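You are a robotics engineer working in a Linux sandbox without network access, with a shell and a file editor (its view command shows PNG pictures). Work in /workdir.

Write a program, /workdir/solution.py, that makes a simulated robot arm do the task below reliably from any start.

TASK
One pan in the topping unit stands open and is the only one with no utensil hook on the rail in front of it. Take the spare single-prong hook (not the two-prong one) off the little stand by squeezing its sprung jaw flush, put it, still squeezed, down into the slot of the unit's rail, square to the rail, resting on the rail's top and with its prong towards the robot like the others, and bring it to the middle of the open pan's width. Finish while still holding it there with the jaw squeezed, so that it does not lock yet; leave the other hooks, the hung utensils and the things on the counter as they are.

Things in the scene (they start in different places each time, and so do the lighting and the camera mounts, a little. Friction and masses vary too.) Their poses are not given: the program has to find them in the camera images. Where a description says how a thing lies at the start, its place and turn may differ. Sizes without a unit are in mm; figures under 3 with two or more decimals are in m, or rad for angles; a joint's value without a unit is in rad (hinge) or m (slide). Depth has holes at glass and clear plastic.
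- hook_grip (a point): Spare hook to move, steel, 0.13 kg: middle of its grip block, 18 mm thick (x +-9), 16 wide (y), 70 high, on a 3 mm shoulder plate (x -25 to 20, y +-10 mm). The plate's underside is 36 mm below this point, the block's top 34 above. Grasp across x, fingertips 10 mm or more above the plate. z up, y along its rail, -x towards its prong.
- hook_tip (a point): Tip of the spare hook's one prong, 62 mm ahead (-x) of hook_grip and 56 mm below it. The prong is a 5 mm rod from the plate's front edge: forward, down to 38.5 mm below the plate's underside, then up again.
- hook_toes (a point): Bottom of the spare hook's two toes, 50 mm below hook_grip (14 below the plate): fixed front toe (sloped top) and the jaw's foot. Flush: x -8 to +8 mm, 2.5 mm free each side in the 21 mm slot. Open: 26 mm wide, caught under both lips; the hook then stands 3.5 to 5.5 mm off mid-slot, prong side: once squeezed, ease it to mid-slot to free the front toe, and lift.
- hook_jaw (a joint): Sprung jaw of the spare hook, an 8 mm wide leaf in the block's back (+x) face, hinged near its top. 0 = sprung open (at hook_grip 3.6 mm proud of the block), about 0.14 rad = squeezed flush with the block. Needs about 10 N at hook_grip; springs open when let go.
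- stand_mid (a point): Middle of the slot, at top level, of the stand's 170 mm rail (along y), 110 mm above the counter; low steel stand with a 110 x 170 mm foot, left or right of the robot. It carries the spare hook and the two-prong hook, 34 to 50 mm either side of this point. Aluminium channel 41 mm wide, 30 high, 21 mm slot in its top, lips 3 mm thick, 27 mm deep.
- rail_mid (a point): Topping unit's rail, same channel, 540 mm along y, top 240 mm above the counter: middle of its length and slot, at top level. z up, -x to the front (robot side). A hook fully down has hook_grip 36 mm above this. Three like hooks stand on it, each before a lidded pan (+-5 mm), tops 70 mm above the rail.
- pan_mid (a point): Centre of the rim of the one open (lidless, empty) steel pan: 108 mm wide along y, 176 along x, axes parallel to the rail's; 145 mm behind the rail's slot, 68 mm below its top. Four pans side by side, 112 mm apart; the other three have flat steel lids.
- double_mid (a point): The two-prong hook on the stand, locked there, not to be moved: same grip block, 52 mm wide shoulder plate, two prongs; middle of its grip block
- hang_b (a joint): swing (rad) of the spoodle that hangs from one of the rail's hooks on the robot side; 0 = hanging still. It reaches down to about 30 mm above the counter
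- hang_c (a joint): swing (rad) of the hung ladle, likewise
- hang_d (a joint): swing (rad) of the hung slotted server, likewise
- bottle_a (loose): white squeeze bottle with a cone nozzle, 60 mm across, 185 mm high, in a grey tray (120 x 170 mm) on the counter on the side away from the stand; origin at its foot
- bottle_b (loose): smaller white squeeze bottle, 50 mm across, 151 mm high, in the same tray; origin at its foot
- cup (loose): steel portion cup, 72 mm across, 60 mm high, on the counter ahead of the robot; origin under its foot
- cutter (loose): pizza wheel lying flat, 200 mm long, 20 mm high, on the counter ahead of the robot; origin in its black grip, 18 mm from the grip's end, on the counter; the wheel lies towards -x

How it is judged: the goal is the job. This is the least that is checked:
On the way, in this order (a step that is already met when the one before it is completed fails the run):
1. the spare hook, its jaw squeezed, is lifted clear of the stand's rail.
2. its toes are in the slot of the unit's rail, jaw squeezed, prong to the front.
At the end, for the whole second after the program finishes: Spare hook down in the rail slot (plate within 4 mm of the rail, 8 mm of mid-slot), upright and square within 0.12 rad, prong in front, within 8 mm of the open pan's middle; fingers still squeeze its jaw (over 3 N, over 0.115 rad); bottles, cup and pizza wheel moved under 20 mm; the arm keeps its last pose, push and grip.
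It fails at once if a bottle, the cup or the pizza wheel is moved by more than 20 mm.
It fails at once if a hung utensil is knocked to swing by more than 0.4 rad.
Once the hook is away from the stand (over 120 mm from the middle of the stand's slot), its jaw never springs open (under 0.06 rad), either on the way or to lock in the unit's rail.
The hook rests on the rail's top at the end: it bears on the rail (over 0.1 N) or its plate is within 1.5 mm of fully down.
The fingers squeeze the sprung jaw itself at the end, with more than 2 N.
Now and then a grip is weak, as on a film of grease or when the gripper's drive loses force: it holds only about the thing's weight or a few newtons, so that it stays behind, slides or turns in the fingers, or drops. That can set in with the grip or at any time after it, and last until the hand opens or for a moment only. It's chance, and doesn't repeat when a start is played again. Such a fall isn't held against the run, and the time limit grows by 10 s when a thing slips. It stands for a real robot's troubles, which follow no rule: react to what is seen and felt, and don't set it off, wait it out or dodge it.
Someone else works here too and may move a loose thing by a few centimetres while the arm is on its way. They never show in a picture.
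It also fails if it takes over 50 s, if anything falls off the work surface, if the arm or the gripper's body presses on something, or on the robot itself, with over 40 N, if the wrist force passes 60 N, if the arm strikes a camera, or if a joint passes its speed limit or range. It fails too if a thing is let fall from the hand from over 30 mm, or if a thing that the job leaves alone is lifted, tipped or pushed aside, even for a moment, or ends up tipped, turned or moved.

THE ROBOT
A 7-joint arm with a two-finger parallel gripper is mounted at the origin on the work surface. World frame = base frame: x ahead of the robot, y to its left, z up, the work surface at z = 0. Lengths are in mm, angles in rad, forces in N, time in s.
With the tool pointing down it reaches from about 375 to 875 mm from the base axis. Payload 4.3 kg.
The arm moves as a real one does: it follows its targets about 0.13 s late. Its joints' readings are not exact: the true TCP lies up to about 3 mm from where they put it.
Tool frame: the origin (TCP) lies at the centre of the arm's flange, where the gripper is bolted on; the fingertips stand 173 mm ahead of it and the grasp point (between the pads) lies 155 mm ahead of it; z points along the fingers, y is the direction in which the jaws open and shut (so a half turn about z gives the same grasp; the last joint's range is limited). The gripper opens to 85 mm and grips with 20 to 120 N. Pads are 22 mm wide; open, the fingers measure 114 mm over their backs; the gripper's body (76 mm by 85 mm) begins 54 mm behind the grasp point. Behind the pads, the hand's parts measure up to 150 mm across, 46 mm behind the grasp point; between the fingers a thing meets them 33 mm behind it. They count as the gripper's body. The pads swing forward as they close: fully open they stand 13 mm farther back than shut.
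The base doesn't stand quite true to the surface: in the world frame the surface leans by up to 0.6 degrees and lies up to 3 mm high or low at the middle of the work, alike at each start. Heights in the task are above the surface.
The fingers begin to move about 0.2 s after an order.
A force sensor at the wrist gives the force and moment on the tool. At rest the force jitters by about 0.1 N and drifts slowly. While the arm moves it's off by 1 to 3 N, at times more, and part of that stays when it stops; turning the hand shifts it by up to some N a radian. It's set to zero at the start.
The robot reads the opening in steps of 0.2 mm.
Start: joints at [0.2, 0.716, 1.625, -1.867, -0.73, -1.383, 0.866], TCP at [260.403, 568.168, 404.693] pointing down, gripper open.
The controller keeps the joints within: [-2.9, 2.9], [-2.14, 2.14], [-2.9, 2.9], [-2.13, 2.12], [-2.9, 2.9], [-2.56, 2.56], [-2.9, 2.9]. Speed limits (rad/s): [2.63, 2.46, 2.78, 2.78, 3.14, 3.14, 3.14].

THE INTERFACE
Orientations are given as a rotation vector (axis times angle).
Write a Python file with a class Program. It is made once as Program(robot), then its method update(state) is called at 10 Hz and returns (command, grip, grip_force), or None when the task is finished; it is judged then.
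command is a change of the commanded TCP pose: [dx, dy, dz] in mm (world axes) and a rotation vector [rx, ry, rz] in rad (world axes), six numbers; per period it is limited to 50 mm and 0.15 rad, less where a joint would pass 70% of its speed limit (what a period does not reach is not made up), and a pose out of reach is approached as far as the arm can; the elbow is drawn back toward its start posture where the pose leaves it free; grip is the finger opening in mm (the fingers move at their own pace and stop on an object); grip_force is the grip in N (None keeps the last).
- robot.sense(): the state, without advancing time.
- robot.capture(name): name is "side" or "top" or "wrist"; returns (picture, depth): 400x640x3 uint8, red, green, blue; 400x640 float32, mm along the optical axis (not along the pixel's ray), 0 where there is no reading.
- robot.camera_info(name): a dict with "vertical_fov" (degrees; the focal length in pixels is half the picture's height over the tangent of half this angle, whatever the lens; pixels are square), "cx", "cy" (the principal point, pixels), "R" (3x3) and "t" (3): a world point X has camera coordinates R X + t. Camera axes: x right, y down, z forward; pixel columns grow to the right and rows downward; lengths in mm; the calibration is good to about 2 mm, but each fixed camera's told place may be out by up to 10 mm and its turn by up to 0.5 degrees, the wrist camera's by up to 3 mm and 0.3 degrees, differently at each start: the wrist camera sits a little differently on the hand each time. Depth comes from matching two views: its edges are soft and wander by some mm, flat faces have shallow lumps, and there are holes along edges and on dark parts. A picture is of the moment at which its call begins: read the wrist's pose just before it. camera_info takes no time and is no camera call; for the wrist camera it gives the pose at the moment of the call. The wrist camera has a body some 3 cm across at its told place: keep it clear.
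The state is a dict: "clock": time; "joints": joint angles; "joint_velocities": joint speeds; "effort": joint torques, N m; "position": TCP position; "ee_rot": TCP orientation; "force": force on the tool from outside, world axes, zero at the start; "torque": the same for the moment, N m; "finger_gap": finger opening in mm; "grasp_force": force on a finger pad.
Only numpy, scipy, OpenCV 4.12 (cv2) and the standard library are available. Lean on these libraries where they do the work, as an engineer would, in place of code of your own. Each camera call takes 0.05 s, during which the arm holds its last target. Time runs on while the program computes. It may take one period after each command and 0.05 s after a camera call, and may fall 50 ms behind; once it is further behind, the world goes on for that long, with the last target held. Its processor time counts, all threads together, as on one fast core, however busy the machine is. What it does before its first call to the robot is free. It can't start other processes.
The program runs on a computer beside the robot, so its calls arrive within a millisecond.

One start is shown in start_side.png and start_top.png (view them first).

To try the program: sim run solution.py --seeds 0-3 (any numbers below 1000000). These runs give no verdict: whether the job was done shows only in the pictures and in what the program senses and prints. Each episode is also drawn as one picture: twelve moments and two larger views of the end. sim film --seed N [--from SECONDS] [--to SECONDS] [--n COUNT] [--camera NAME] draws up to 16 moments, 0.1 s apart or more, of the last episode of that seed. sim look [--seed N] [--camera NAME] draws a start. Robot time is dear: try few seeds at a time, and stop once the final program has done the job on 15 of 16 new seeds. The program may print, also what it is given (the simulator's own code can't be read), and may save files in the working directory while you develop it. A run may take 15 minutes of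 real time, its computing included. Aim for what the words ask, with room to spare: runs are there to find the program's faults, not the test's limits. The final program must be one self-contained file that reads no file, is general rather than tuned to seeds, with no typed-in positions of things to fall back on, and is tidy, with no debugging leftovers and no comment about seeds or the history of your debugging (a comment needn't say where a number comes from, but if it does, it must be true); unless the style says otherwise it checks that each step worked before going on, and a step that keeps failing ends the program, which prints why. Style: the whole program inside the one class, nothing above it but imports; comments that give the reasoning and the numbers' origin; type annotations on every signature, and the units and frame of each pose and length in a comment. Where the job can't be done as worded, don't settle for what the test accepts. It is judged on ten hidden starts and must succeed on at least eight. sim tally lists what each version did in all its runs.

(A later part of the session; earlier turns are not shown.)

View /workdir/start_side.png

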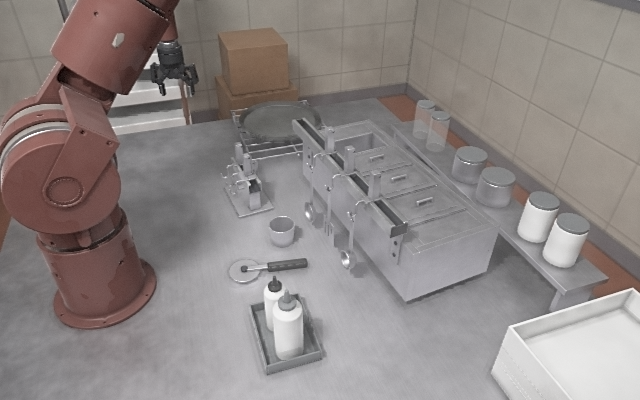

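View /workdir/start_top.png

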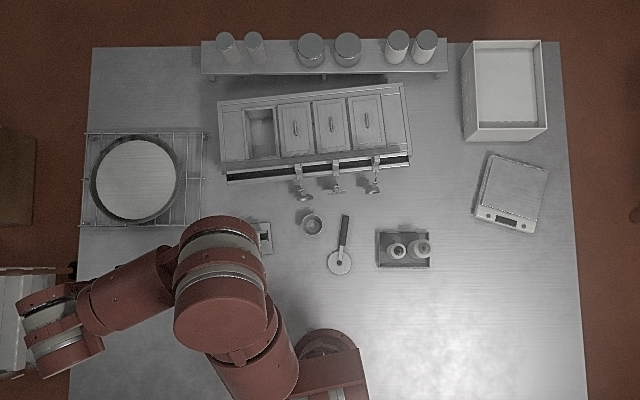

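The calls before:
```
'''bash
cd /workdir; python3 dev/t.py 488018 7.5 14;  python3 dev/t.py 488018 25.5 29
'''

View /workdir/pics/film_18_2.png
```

```text
7.55 [389.6 240.1 352.8] g-p [  0.7   0.6 -16.1] F [0.9 0.7 0.2] T [ 0.0 -0.0 -0.0] gap 50.1 gf 0.0 j2,3,4 0.27 0.48 -2.12 
7.65 [389.6 240.4 345.3] g-p [  1.0   0.3 -16.1] F [0.9 0.7 0.4] T [ 0.0 -0.0 -0.0] gap 50.1 gf 0.0 j2,3,4 0.28 0.45 -2.12 
7.75 [389.6 240.6 337.5] g-p [  1.1   0.3 -15.1] F [0.8 0.2 1.2] T [ 0.0 -0.0 -0.0] gap 50.1 gf 0.0 j2,3,4 0.3 0.42 -2.12 
7.85 [389.8 240.6 329.9] g-p [  1.1   0.3 -13.3] F [ 0.3  2.4 -0.1] T [ 0.0 -0.0 -0.0] gap 50.1 gf 0.0 j2,3,4 0.32 0.39 -2.12 
7.95 [390.1 240.8 323.0] g-p [  0.9   0.2 -10.8] F [2.3 1.8 0.7] T [ 0.0 -0.0 -0.0] gap 50.1 gf 0.0 j2,3,4 0.34 0.36 -2.12 
8.05 [390.3 241.0 317.2] g-p [ 0.8  0.0 -7.7] F [ 0.6  2.5 -0.7] T [ 0.0 -0.0 -0.0] gap 50.1 gf 0.0 j2,3,4 0.35 0.34 -2.12 
8.15 [390.5 241.0 312.7] g-p [ 0.6  0.0 -4.1] F [1.7 1.1 0.2] T [ 0.0 -0.0 -0.0] gap 50.1 gf 0.0 j2,3,4 0.36 0.33 -2.12 
8.25 [390.7 241.0 309.7] g-p [ 0.4  0.1 -1.1] F [ 0.7  1.7 -0.2] T [ 0.0 -0.0 -0.0] gap 50.1 gf 0.0 j2,3,4 0.37 0.32 -2.12 
8.35 [390.8 240.9 308.5] g-p [0.3 0.1 0.1] F [1.1 1.5 0.0] T [ 0.0 -0.0 -0.0] gap 50.1 gf 0.0 j2,3,4 0.37 0.32 -2.12 
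8.45 [390.9 241.0 308.4] g-p [ 0.2 -0.0  0.2] F [ 1.5  1.7 -0.0] T [-0.0 -0.0 -0.0] gap 50.1 gf 0.0 j2,3,4 0.37 0.32 -2.12 
8.55 [390.9 241.0 308.4] g-p [ 0.1 -0.0  0.2] F [1.3 1.7 0.3] T [ 0.0 -0.0 -0.0] gap 50.1 gf 0.0 j2,3,4 0.37 0.32 -2.12 ['close']
8.70 [391.0 241.1 308.4] g-p [ 0.1 -0.0  0.2] F [1.1 1.6 0.2] T [ 0.0 -0.0 -0.0] gap 50.1 gf 0.0 j2,3,4 0.37 0.32 -2.12 
8.80 [391.0 241.1 308.4] g-p [ 0.1 -0.0  0.2] F [ 1.0  1.6 -0.0] T [ 0.0 -0.0 -0.0] gap 50.1 gf 0.0 j2,3,4 0.37 0.32 -2.12 
8.90 [391.0 240.9 308.4] g-p [0.0 0.1 0.2] F [1.1 1.5 0.1] T [ 0.0 -0.0 -0.0] gap 36.8 gf 0.0 j2,3,4 0.37 0.31 -2.12 
9.00 [391.1 240.7 308.4] g-p [-0.0  0.4  0.2] F [-1.0  1.7  4.5] T [ 0.0  0.5 -0.0] gap 21.8 gf 5.3 j2,3,4 0.37 0.31 -2.12 
9.10 [391.1 240.7 308.4] g-p [-0.0  0.4  0.2] F [ 1.2  1.2 10.4] T [-0.1  0.1 -0.0] gap 17.5 gf 42.8 j2,3,4 0.37 0.31 -2.12 
9.20 [391.1 240.7 308.4] g-p [-0.0  0.4  0.2] F [ 1.3  1.2 10.3] T [-0.1  0.1 -0.0] gap 17.5 gf 42.8 j2,3,4 0.37 0.31 -2.12 
9.30 [391.1 240.6 308.4] g-p [-0.0  0.4  0.2] F [ 1.4  1.1 10.5] T [-0.1  0.1 -0.0] gap 17.5 gf 42.8 j2,3,4 0.37 0.31 -2.12 
9.40 [391.1 240.7 308.4] g-p [-0.0  0.4  0.2] F [ 1.4  1.1 10.3] T [-0.1  0.1 -0.0] gap 17.5 gf 42.8 j2,3,4 0.37 0.31 -2.12 
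9.50 [391.1 240.7 308.4] g-p [-0.0  0.4  0.2] F [ 1.3  1.3 10.4] T [-0.1  0.1 -0.0] gap 17.5 gf 42.8 j2,3,4 0.37 0.31 -2.12 
9.60 [391.1 240.7 308.4] g-p [-0.0  0.4  0.2] F [ 1.4  1.1 10.5] T [-0.1  0.1 -0.0] gap 17.5 gf 42.8 j2,3,4 0.37 0.31 -2.12 
9.70 [391.1 240.7 308.4] g-p [-0.0  0.4  0.2] F [ 1.2  1.1 10.4] T [-0.1  0.1 -0.0] gap 17.5 gf 42.8 j2,3,4 0.37 0.31 -2.12 
9.80 [391.1 240.7 308.4] g-p [-0.0  0.4  0.2] F [ 1.1  1.1 10.5] T [-0.1  0.1 -0.0] gap 17.5 gf 42.8 j2,3,4 0.37 0.31 -2.12 ['ease']
9.95 [391.1 240.7 308.4] g-p [0.7 0.4 0.2] F [ 1.1  1.1 10.4] T [-0.1  0.1 -0.0] gap 17.5 gf 42.8 j2,3,4 0.37 0.31 -2.12 
10.05 [391.1 240.6 308.4] g-p [1.5 0.4 0.2] F [ 1.2  1.3 10.6] T [-0.1  0.1 -0.0] gap 17.5 gf 42.8 j2,3,4 0.37 0.31 -2.12 
10.15 [391.1 240.7 308.4] g-p [2.2 0.4 0.2] F [ 1.3  1.4 10.4] T [-0.0  0.1 -0.0] gap 17.5 gf 42.8 j2,3,4 0.37 0.31 -2.12 
10.25 [391.4 240.8 308.5] g-p [2.7 0.2 0.1] F [ 1.2  1.4 -0.8] T [ 0.0  0.0 -0.0] gap 17.5 gf 41.4 j2,3,4 0.37 0.31 -2.12 
10.35 [392.2 241.4 308.5] g-p [ 1.9 -0.3  0.1] F [1.1 1.0 0.5] T [-0.0  0.1 -0.0] gap 17.5 gf 41.4 j2,3,4 0.37 0.31 -2.12 
10.45 [393.2 242.1 308.5] g-p [ 0.9 -1.0  0.1] F [-0.3  0.3 10.1] T [-0.3  0.5  0.0] gap 17.5 gf 42.8 j2,3,4 0.37 0.31 -2.12 
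10.55 [393.7 242.5 308.5] g-p [ 0.4 -1.4  0.1] F [-0.7 -0.1 12.1] T [-0.4  0.7  0.0] gap 17.5 gf 43.2 j2,3,4 0.37 0.31 -2.12 
10.65 [393.7 242.5 308.5] g-p [ 0.3 -1.4  0.6] F [-1.0  0.1 12.2] T [-0.4  0.7  0.0] gap 17.5 gf 43.2 j2,3,4 0.37 0.31 -2.12 ['lift']
10.75 [393.7 242.5 308.5] g-p [ 0.4 -1.4  1.1] F [-0.8  0.2 12.0] T [-0.4  0.7  0.0] gap 17.5 gf 43.2 j2,3,4 0.37 0.31 -2.12 
10.85 [393.7 242.5 308.5] g-p [ 0.4 -1.4  1.6] F [-1.1  0.3 11.9] T [-0.3  0.7 -0.0] gap 17.5 gf 43.2 j2,3,4 0.37 0.31 -2.12 
10.95 [393.7 242.5 308.5] g-p [ 0.4 -1.4  2.1] F [ 0.1  1.2 11.6] T [-0.2  0.5 -0.0] gap 17.5 gf 43.1 j2,3,4 0.37 0.31 -2.12 
11.05 [393.8 242.5 308.6] g-p [ 0.3 -1.4  2.5] F [ 1.2  1.9 -1.2] T [ 0.0 -0.0 -0.0] gap 17.5 gf 41.4 j2,3,4 0.37 0.31 -2.11 
11.15 [393.7 242.0 308.7] g-p [ 0.4 -0.9  2.9] F [ 1.4  1.6 -1.8] T [ 0.0 -0.0 -0.0] gap 17.5 gf 41.3 j2,3,4 0.37 0.31 -2.11 
11.25 [393.9 241.0 309.2] g-p [0.2 0.0 2.9] F [ 1.5  1.7 -1.2] T [ 0.0 -0.0 -0.0] gap 17.5 gf 41.3 j2,3,4 0.37 0.31 -2.11 
11.35 [394.4 240.3 310.3] g-p [-0.3  0.8  2.3] F [ 1.6  2.1 -1.6] T [ 0.0 -0.0 -0.0] gap 17.5 gf 41.3 j2,3,4 0.37 0.31 -2.11 
11.45 [394.5 240.1 311.4] g-p [-0.4  1.0  1.7] F [ 1.5  1.2 -1.6] T [-0.0 -0.0 -0.0] gap 17.5 gf 41.3 j2,3,4 0.37 0.31 -2.11 
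11.55 [394.2 240.6 312.2] g-p [-0.1  0.5  1.4] F [ 1.4  1.5 -1.1] T [ 0.0 -0.0 -0.0] gap 17.5 gf 41.3 j2,3,4 0.37 0.32 -2.11 
11.65 [394.0 240.9 312.7] g-p [0.0 0.2 1.4] F [ 1.3  1.4 -1.5] T [ 0.0 -0.0 -0.0] gap 17.5 gf 41.3 j2,3,4 0.37 0.32 -2.11 
11.75 [394.0 240.9 313.2] g-p [0.1 0.2 1.4] F [ 1.5  1.6 -1.5] T [ 0.0 -0.0 -0.0] gap 17.5 gf 41.3 j2,3,4 0.36 0.32 -2.11 
11.85 [393.9 240.8 313.6] g-p [0.1 0.2 1.5] F [ 1.1  1.3 -1.2] T [ 0.0 -0.0 -0.0] gap 17.5 gf 41.3 j2,3,4 0.36 0.32 -2.11 
11.95 [393.9 240.9 314.1] g-p [0.2 0.2 1.5] F [ 1.4  1.3 -1.3] T [ 0.0 -0.0 -0.0] gap 17.5 gf 41.3 j2,3,4 0.36 0.32 -2.11 
12.05 [393.9 240.9 314.6] g-p [0.2 0.2 1.5] F [ 1.5  1.3 -1.5] T [ 0.0 -0.0 -0.0] gap 17.5 gf 41.3 j2,3,4 0.36 0.32 -2.11 
12.15 [393.9 240.9 315.2] g-p [0.2 0.1 1.4] F [ 1.3  1.6 -1.7] T [ 0.0 -0.0 -0.0] gap 17.5 gf 41.3 j2,3,4 0.36 0.32 -2.11 
12.25 [393.9 240.9 315.7] g-p [0.2 0.2 2.9] F [ 1.4  1.8 -1.4] T [ 0.0 -0.0 -0.0] gap 17.5 gf 41.3 j2,3,4 0.36 0.32 -2.11 
12.35 [393.8 240.9 316.2] g-p [0.2 0.2 4.4] F [ 1.7  1.3 -1.7] T [ 0.0 -0.0 -0.0] gap 17.5 gf 41.3 j2,3,4 0.36 0.32 -2.11 
12.45 [393.7 240.8 317.5] g-p [0.3 0.3 5.1] F [ 1.4  1.5 -1.1] T [ 0.0 -0.0 -0.0] gap 17.5 gf 41.3 j2,3,4 0.36 0.32 -2.11 
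12.55 [393.8 240.9 319.7] g-p [0.3 0.2 4.9] F [ 1.7  1.7 -0.8] T [ 0.0 -0.0 -0.0] gap 17.5 gf 41.3 j2,3,4 0.35 0.32 -2.11 
12.65 [393.9 241.0 322.0] g-p [0.1 0.0 4.6] F [ 1.5  1.8 -0.8] T [ 0.0 -0.0 -0.0] gap 17.5 gf 41.3 j2,3,4 0.35 0.32 -2.1 
12.75 [393.9 241.0 324.1] g-p [0.1 0.1 4.5] F [ 0.8  1.0 -1.0] T [ 0.0 -0.0 -0.0] gap 17.5 gf 41.3 j2,3,4 0.34 0.32 -2.1 
12.85 [393.9 240.9 326.0] g-p [0.2 0.2 4.6] F [ 1.6  1.8 -1.4] T [ 0.0 -0.0 -0.0] gap 17.5 gf 41.3 j2,3,4 0.34 0.32 -2.1 
12.95 [393.9 240.9 327.8] g-p [0.2 0.2 4.8] F [ 1.5  1.9 -0.7] T [ 0.0 -0.0 -0.0] gap 17.5 gf 41.3 j2,3,4 0.34 0.33 -2.1 
13.05 [393.8 240.9 329.8] g-p [0.2 0.1 4.8] F [ 1.0  1.7 -1.1] T [ 0.0 -0.0 -0.0] gap 17.5 gf 41.3 j2,3,4 0.34 0.33 -2.1 
13.15 [393.9 240.9 331.8] g-p [0.2 0.1 4.8] F [ 1.1  2.0 -1.1] T [ 0.0 -0.0 -0.0] gap 17.5 gf 41.3 j2,3,4 0.33 0.33 -2.09 
13.25 [393.9 240.9 333.8] g-p [0.2 0.1 2.8] F [ 1.9  2.2 -1.2] T [ 0.0 -0.0 -0.0] gap 17.5 gf 41.3 j2,3,4 0.33 0.33 -2.09 
13.35 [393.9 241.0 335.7] g-p [0.2 0.1 0.9] F [ 1.8  1.6 -1.4] T [ 0.0 -0.0 -0.0] gap 17.5 gf 41.3 j2,3,4 0.32 0.33 -2.09 
13.45 [394.0 241.1 336.7] g-p [ 0.0  0.0 -0.1] F [ 1.4  1.2 -1.2] T [ 0.0 -0.0 -0.0] gap 17.5 gf 41.3 j2,3,4 0.32 0.33 -2.09 
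13.55 [394.0 241.1 336.7] g-p [0.0 0.0 2.5] F [ 1.5  1.6 -1.4] T [ 0.0 -0.0 -0.0] gap 17.5 gf 41.3 j2,3,4 0.32 0.33 -2.09 
13.70 [394.0 241.0 336.7] g-p [ 0.1  0.1 10.2] F [ 1.5  1.6 -1.9] T [ 0.0 -0.0 -0.0] gap 17.5 gf 41.3 j2,3,4 0.32 0.33 -2.09 
13.80 [393.3 240.5 337.6] g-p [ 0.7  0.6 21.8] F [ 1.6  0.9 -2.3] T [ 0.0 -0.0 -0.0] gap 17.5 gf 41.3 j2,3,4 0.32 0.33 -2.09 
13.90 [393.0 240.3 343.1] g-p [ 1.0  0.8 32.9] F [ 1.9  1.3 -2.2] T [ 0.0 -0.0 -0.0] gap 17.5 gf 41.3 j2,3,4 0.31 0.33 -2.08 
14.00 [393.3 240.6 354.9] g-p [ 0.8  0.4 41.3] F [ 1.2  0.9 -2.0] T [ 0.0 -0.0 -0.0] gap 17.5 gf 41.3 j2,3,4 0.29 0.34 -2.07 
25.55 [ 611.9 -133.5  443.9] g-p [-0.0  0.4 -1.5] F [ 1.6  1.7 -1.8] T [ 0.0 -0.0 -0.0] gap 17.5 gf 41.4 j2,3,4 0.66 1.64 -1.8 
25.65 [ 611.8 -133.5  443.4] g-p [ 0.0  0.4 -1.5] F [ 1.6  2.0 -1.4] T [ 0.0 -0.0 -0.0] gap 17.5 gf 41.4 j2,3,4 0.66 1.64 -1.81 
25.75 [ 611.8 -133.5  442.9] g-p [ 0.1  0.5 -1.5] F [ 1.7  2.0 -1.5] T [ 0.0 -0.0 -0.0] gap 17.5 gf 41.4 j2,3,4 0.66 1.64 -1.81 
25.85 [ 611.7 -133.6  442.4] g-p [ 0.1  0.5 -1.5] F [ 2.1  2.2 -1.2] T [ 0.0 -0.0 -0.0] gap 17.5 gf 41.4 j2,3,4 0.66 1.64 -1.81 
25.95 [ 611.8 -133.5  441.9] g-p [ 0.0  0.4 -1.5] F [ 1.7  2.2 -0.8] T [ 0.0 -0.0 -0.0] gap 17.5 gf 41.4 j2,3,4 0.66 1.64 -1.81 
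26.05 [ 612.0 -133.4  441.4] g-p [-0.2  0.3 -1.5] F [ 2.1  1.7 -1.1] T [ 0.0 -0.0 -0.0] gap 17.5 gf 41.4 j2,3,4 0.66 1.64 -1.81 
26.15 [ 612.0 -133.4  440.9] g-p [-0.2  0.3 -1.5] F [ 1.5  1.7 -1.6] T [ 0.0 -0.0 -0.0] gap 17.5 gf 41.4 j2,3,4 0.66 1.64 -1.81 
26.25 [ 612.0 -133.4  440.4] g-p [-0.2  0.3 -1.5] F [ 1.9  1.7 -1.6] T [ 0.0 -0.0 -0.0] gap 17.5 gf 41.4 j2,3,4 0.66 1.64 -1.81 
26.35 [ 612.1 -133.4  439.9] g-p [-0.2  0.3 -1.5] F [ 1.7  1.6 -1.4] T [ 0.0 -0.0 -0.0] gap 17.5 gf 41.4 j2,3,4 0.66 1.64 -1.81 
26.45 [ 612.1 -133.4  439.4] g-p [-0.2  0.4 -1.4] F [ 1.3  1.8 -1.4] T [ 0.0 -0.0 -0.0] gap 17.5 gf 41.4 j2,3,4 0.66 1.64 -1.81 
26.55 [ 612.1 -133.4  438.9] g-p [-0.2  0.4 -1.5] F [ 1.3  1.5 -1.4] T [ 0.0 -0.0 -0.0] gap 17.5 gf 41.4 j2,3,4 0.67 1.64 -1.81 
26.65 [ 612.1 -133.5  438.4] g-p [-0.2  0.4 -1.5] F [ 1.4  1.7 -0.8] T [ 0.0 -0.0 -0.0] gap 17.5 gf 41.4 j2,3,4 0.67 1.64 -1.81 
26.75 [ 612.2 -133.5  438.3] g-p [-0.4  0.4 -1.4] F [-2.0  1.4 14.9] T [ 0.0  0.6 -0.0] gap 17.5 gf 43.6 j2,3,4 0.67 1.64 -1.81 ['down']
26.85 [ 612.4 -133.5  438.3] g-p [-0.6  0.4 -1.3] F [-3.4  1.9 22.1] T [ 0.1  1.0 -0.0] gap 17.5 gf 44.4 j2,3,4 0.67 1.64 -1.81 
26.95 [ 612.5 -133.4  438.2] g-p [-0.7  0.3 -1.3] F [-3.2  0.8 21.2] T [-0.2  1.0 -0.0] gap 17.5 gf 44.4 j2,3,4 0.67 1.64 -1.81 
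27.05 [ 612.6 -133.3  438.3] g-p [-0.8  0.3 -1.4] F [-3.5  0.2 21.4] T [-0.3  1.1 -0.0] gap 17.5 gf 44.4 j2,3,4 0.67 1.64 -1.81 
27.15 [ 612.7 -133.3  438.2] g-p [-0.8  0.2 -1.3] F [-3.5 -1.4 24.8] T [-0.6  1.1 -0.0] gap 17.5 gf 44.8 j2,3,4 0.67 1.64 -1.81 
27.25 [ 612.7 -133.1  438.2] g-p [-0.9  0.0 -1.3] F [-3.8 -1.9 25.8] T [-0.7  1.2  0.0] gap 17.5 gf 45.0 j2,3,4 0.67 1.64 -1.81 
27.35 [ 612.7 -133.0  438.2] g-p [-0.9 -0.1 -1.3] F [-3.8 -2.6 26.4] T [-0.8  1.3  0.0] gap 17.5 gf 45.0 j2,3,4 0.67 1.64 -1.82 
27.45 [ 612.8 -132.9  438.3] g-p [-1.0 -0.1 -1.3] F [-3.8 -1.5 25.8] T [-0.7  1.3  0.0] gap 17.5 gf 45.0 j2,3,4 0.67 1.64 -1.82 
27.55 [ 612.8 -133.0  438.3] g-p [-1.0 -0.0 -1.3] F [-4.6 -1.3 25.6] T [-0.6  1.5  0.0] gap 17.5 gf 45.0 j2,3,4 0.67 1.64 -1.82
```

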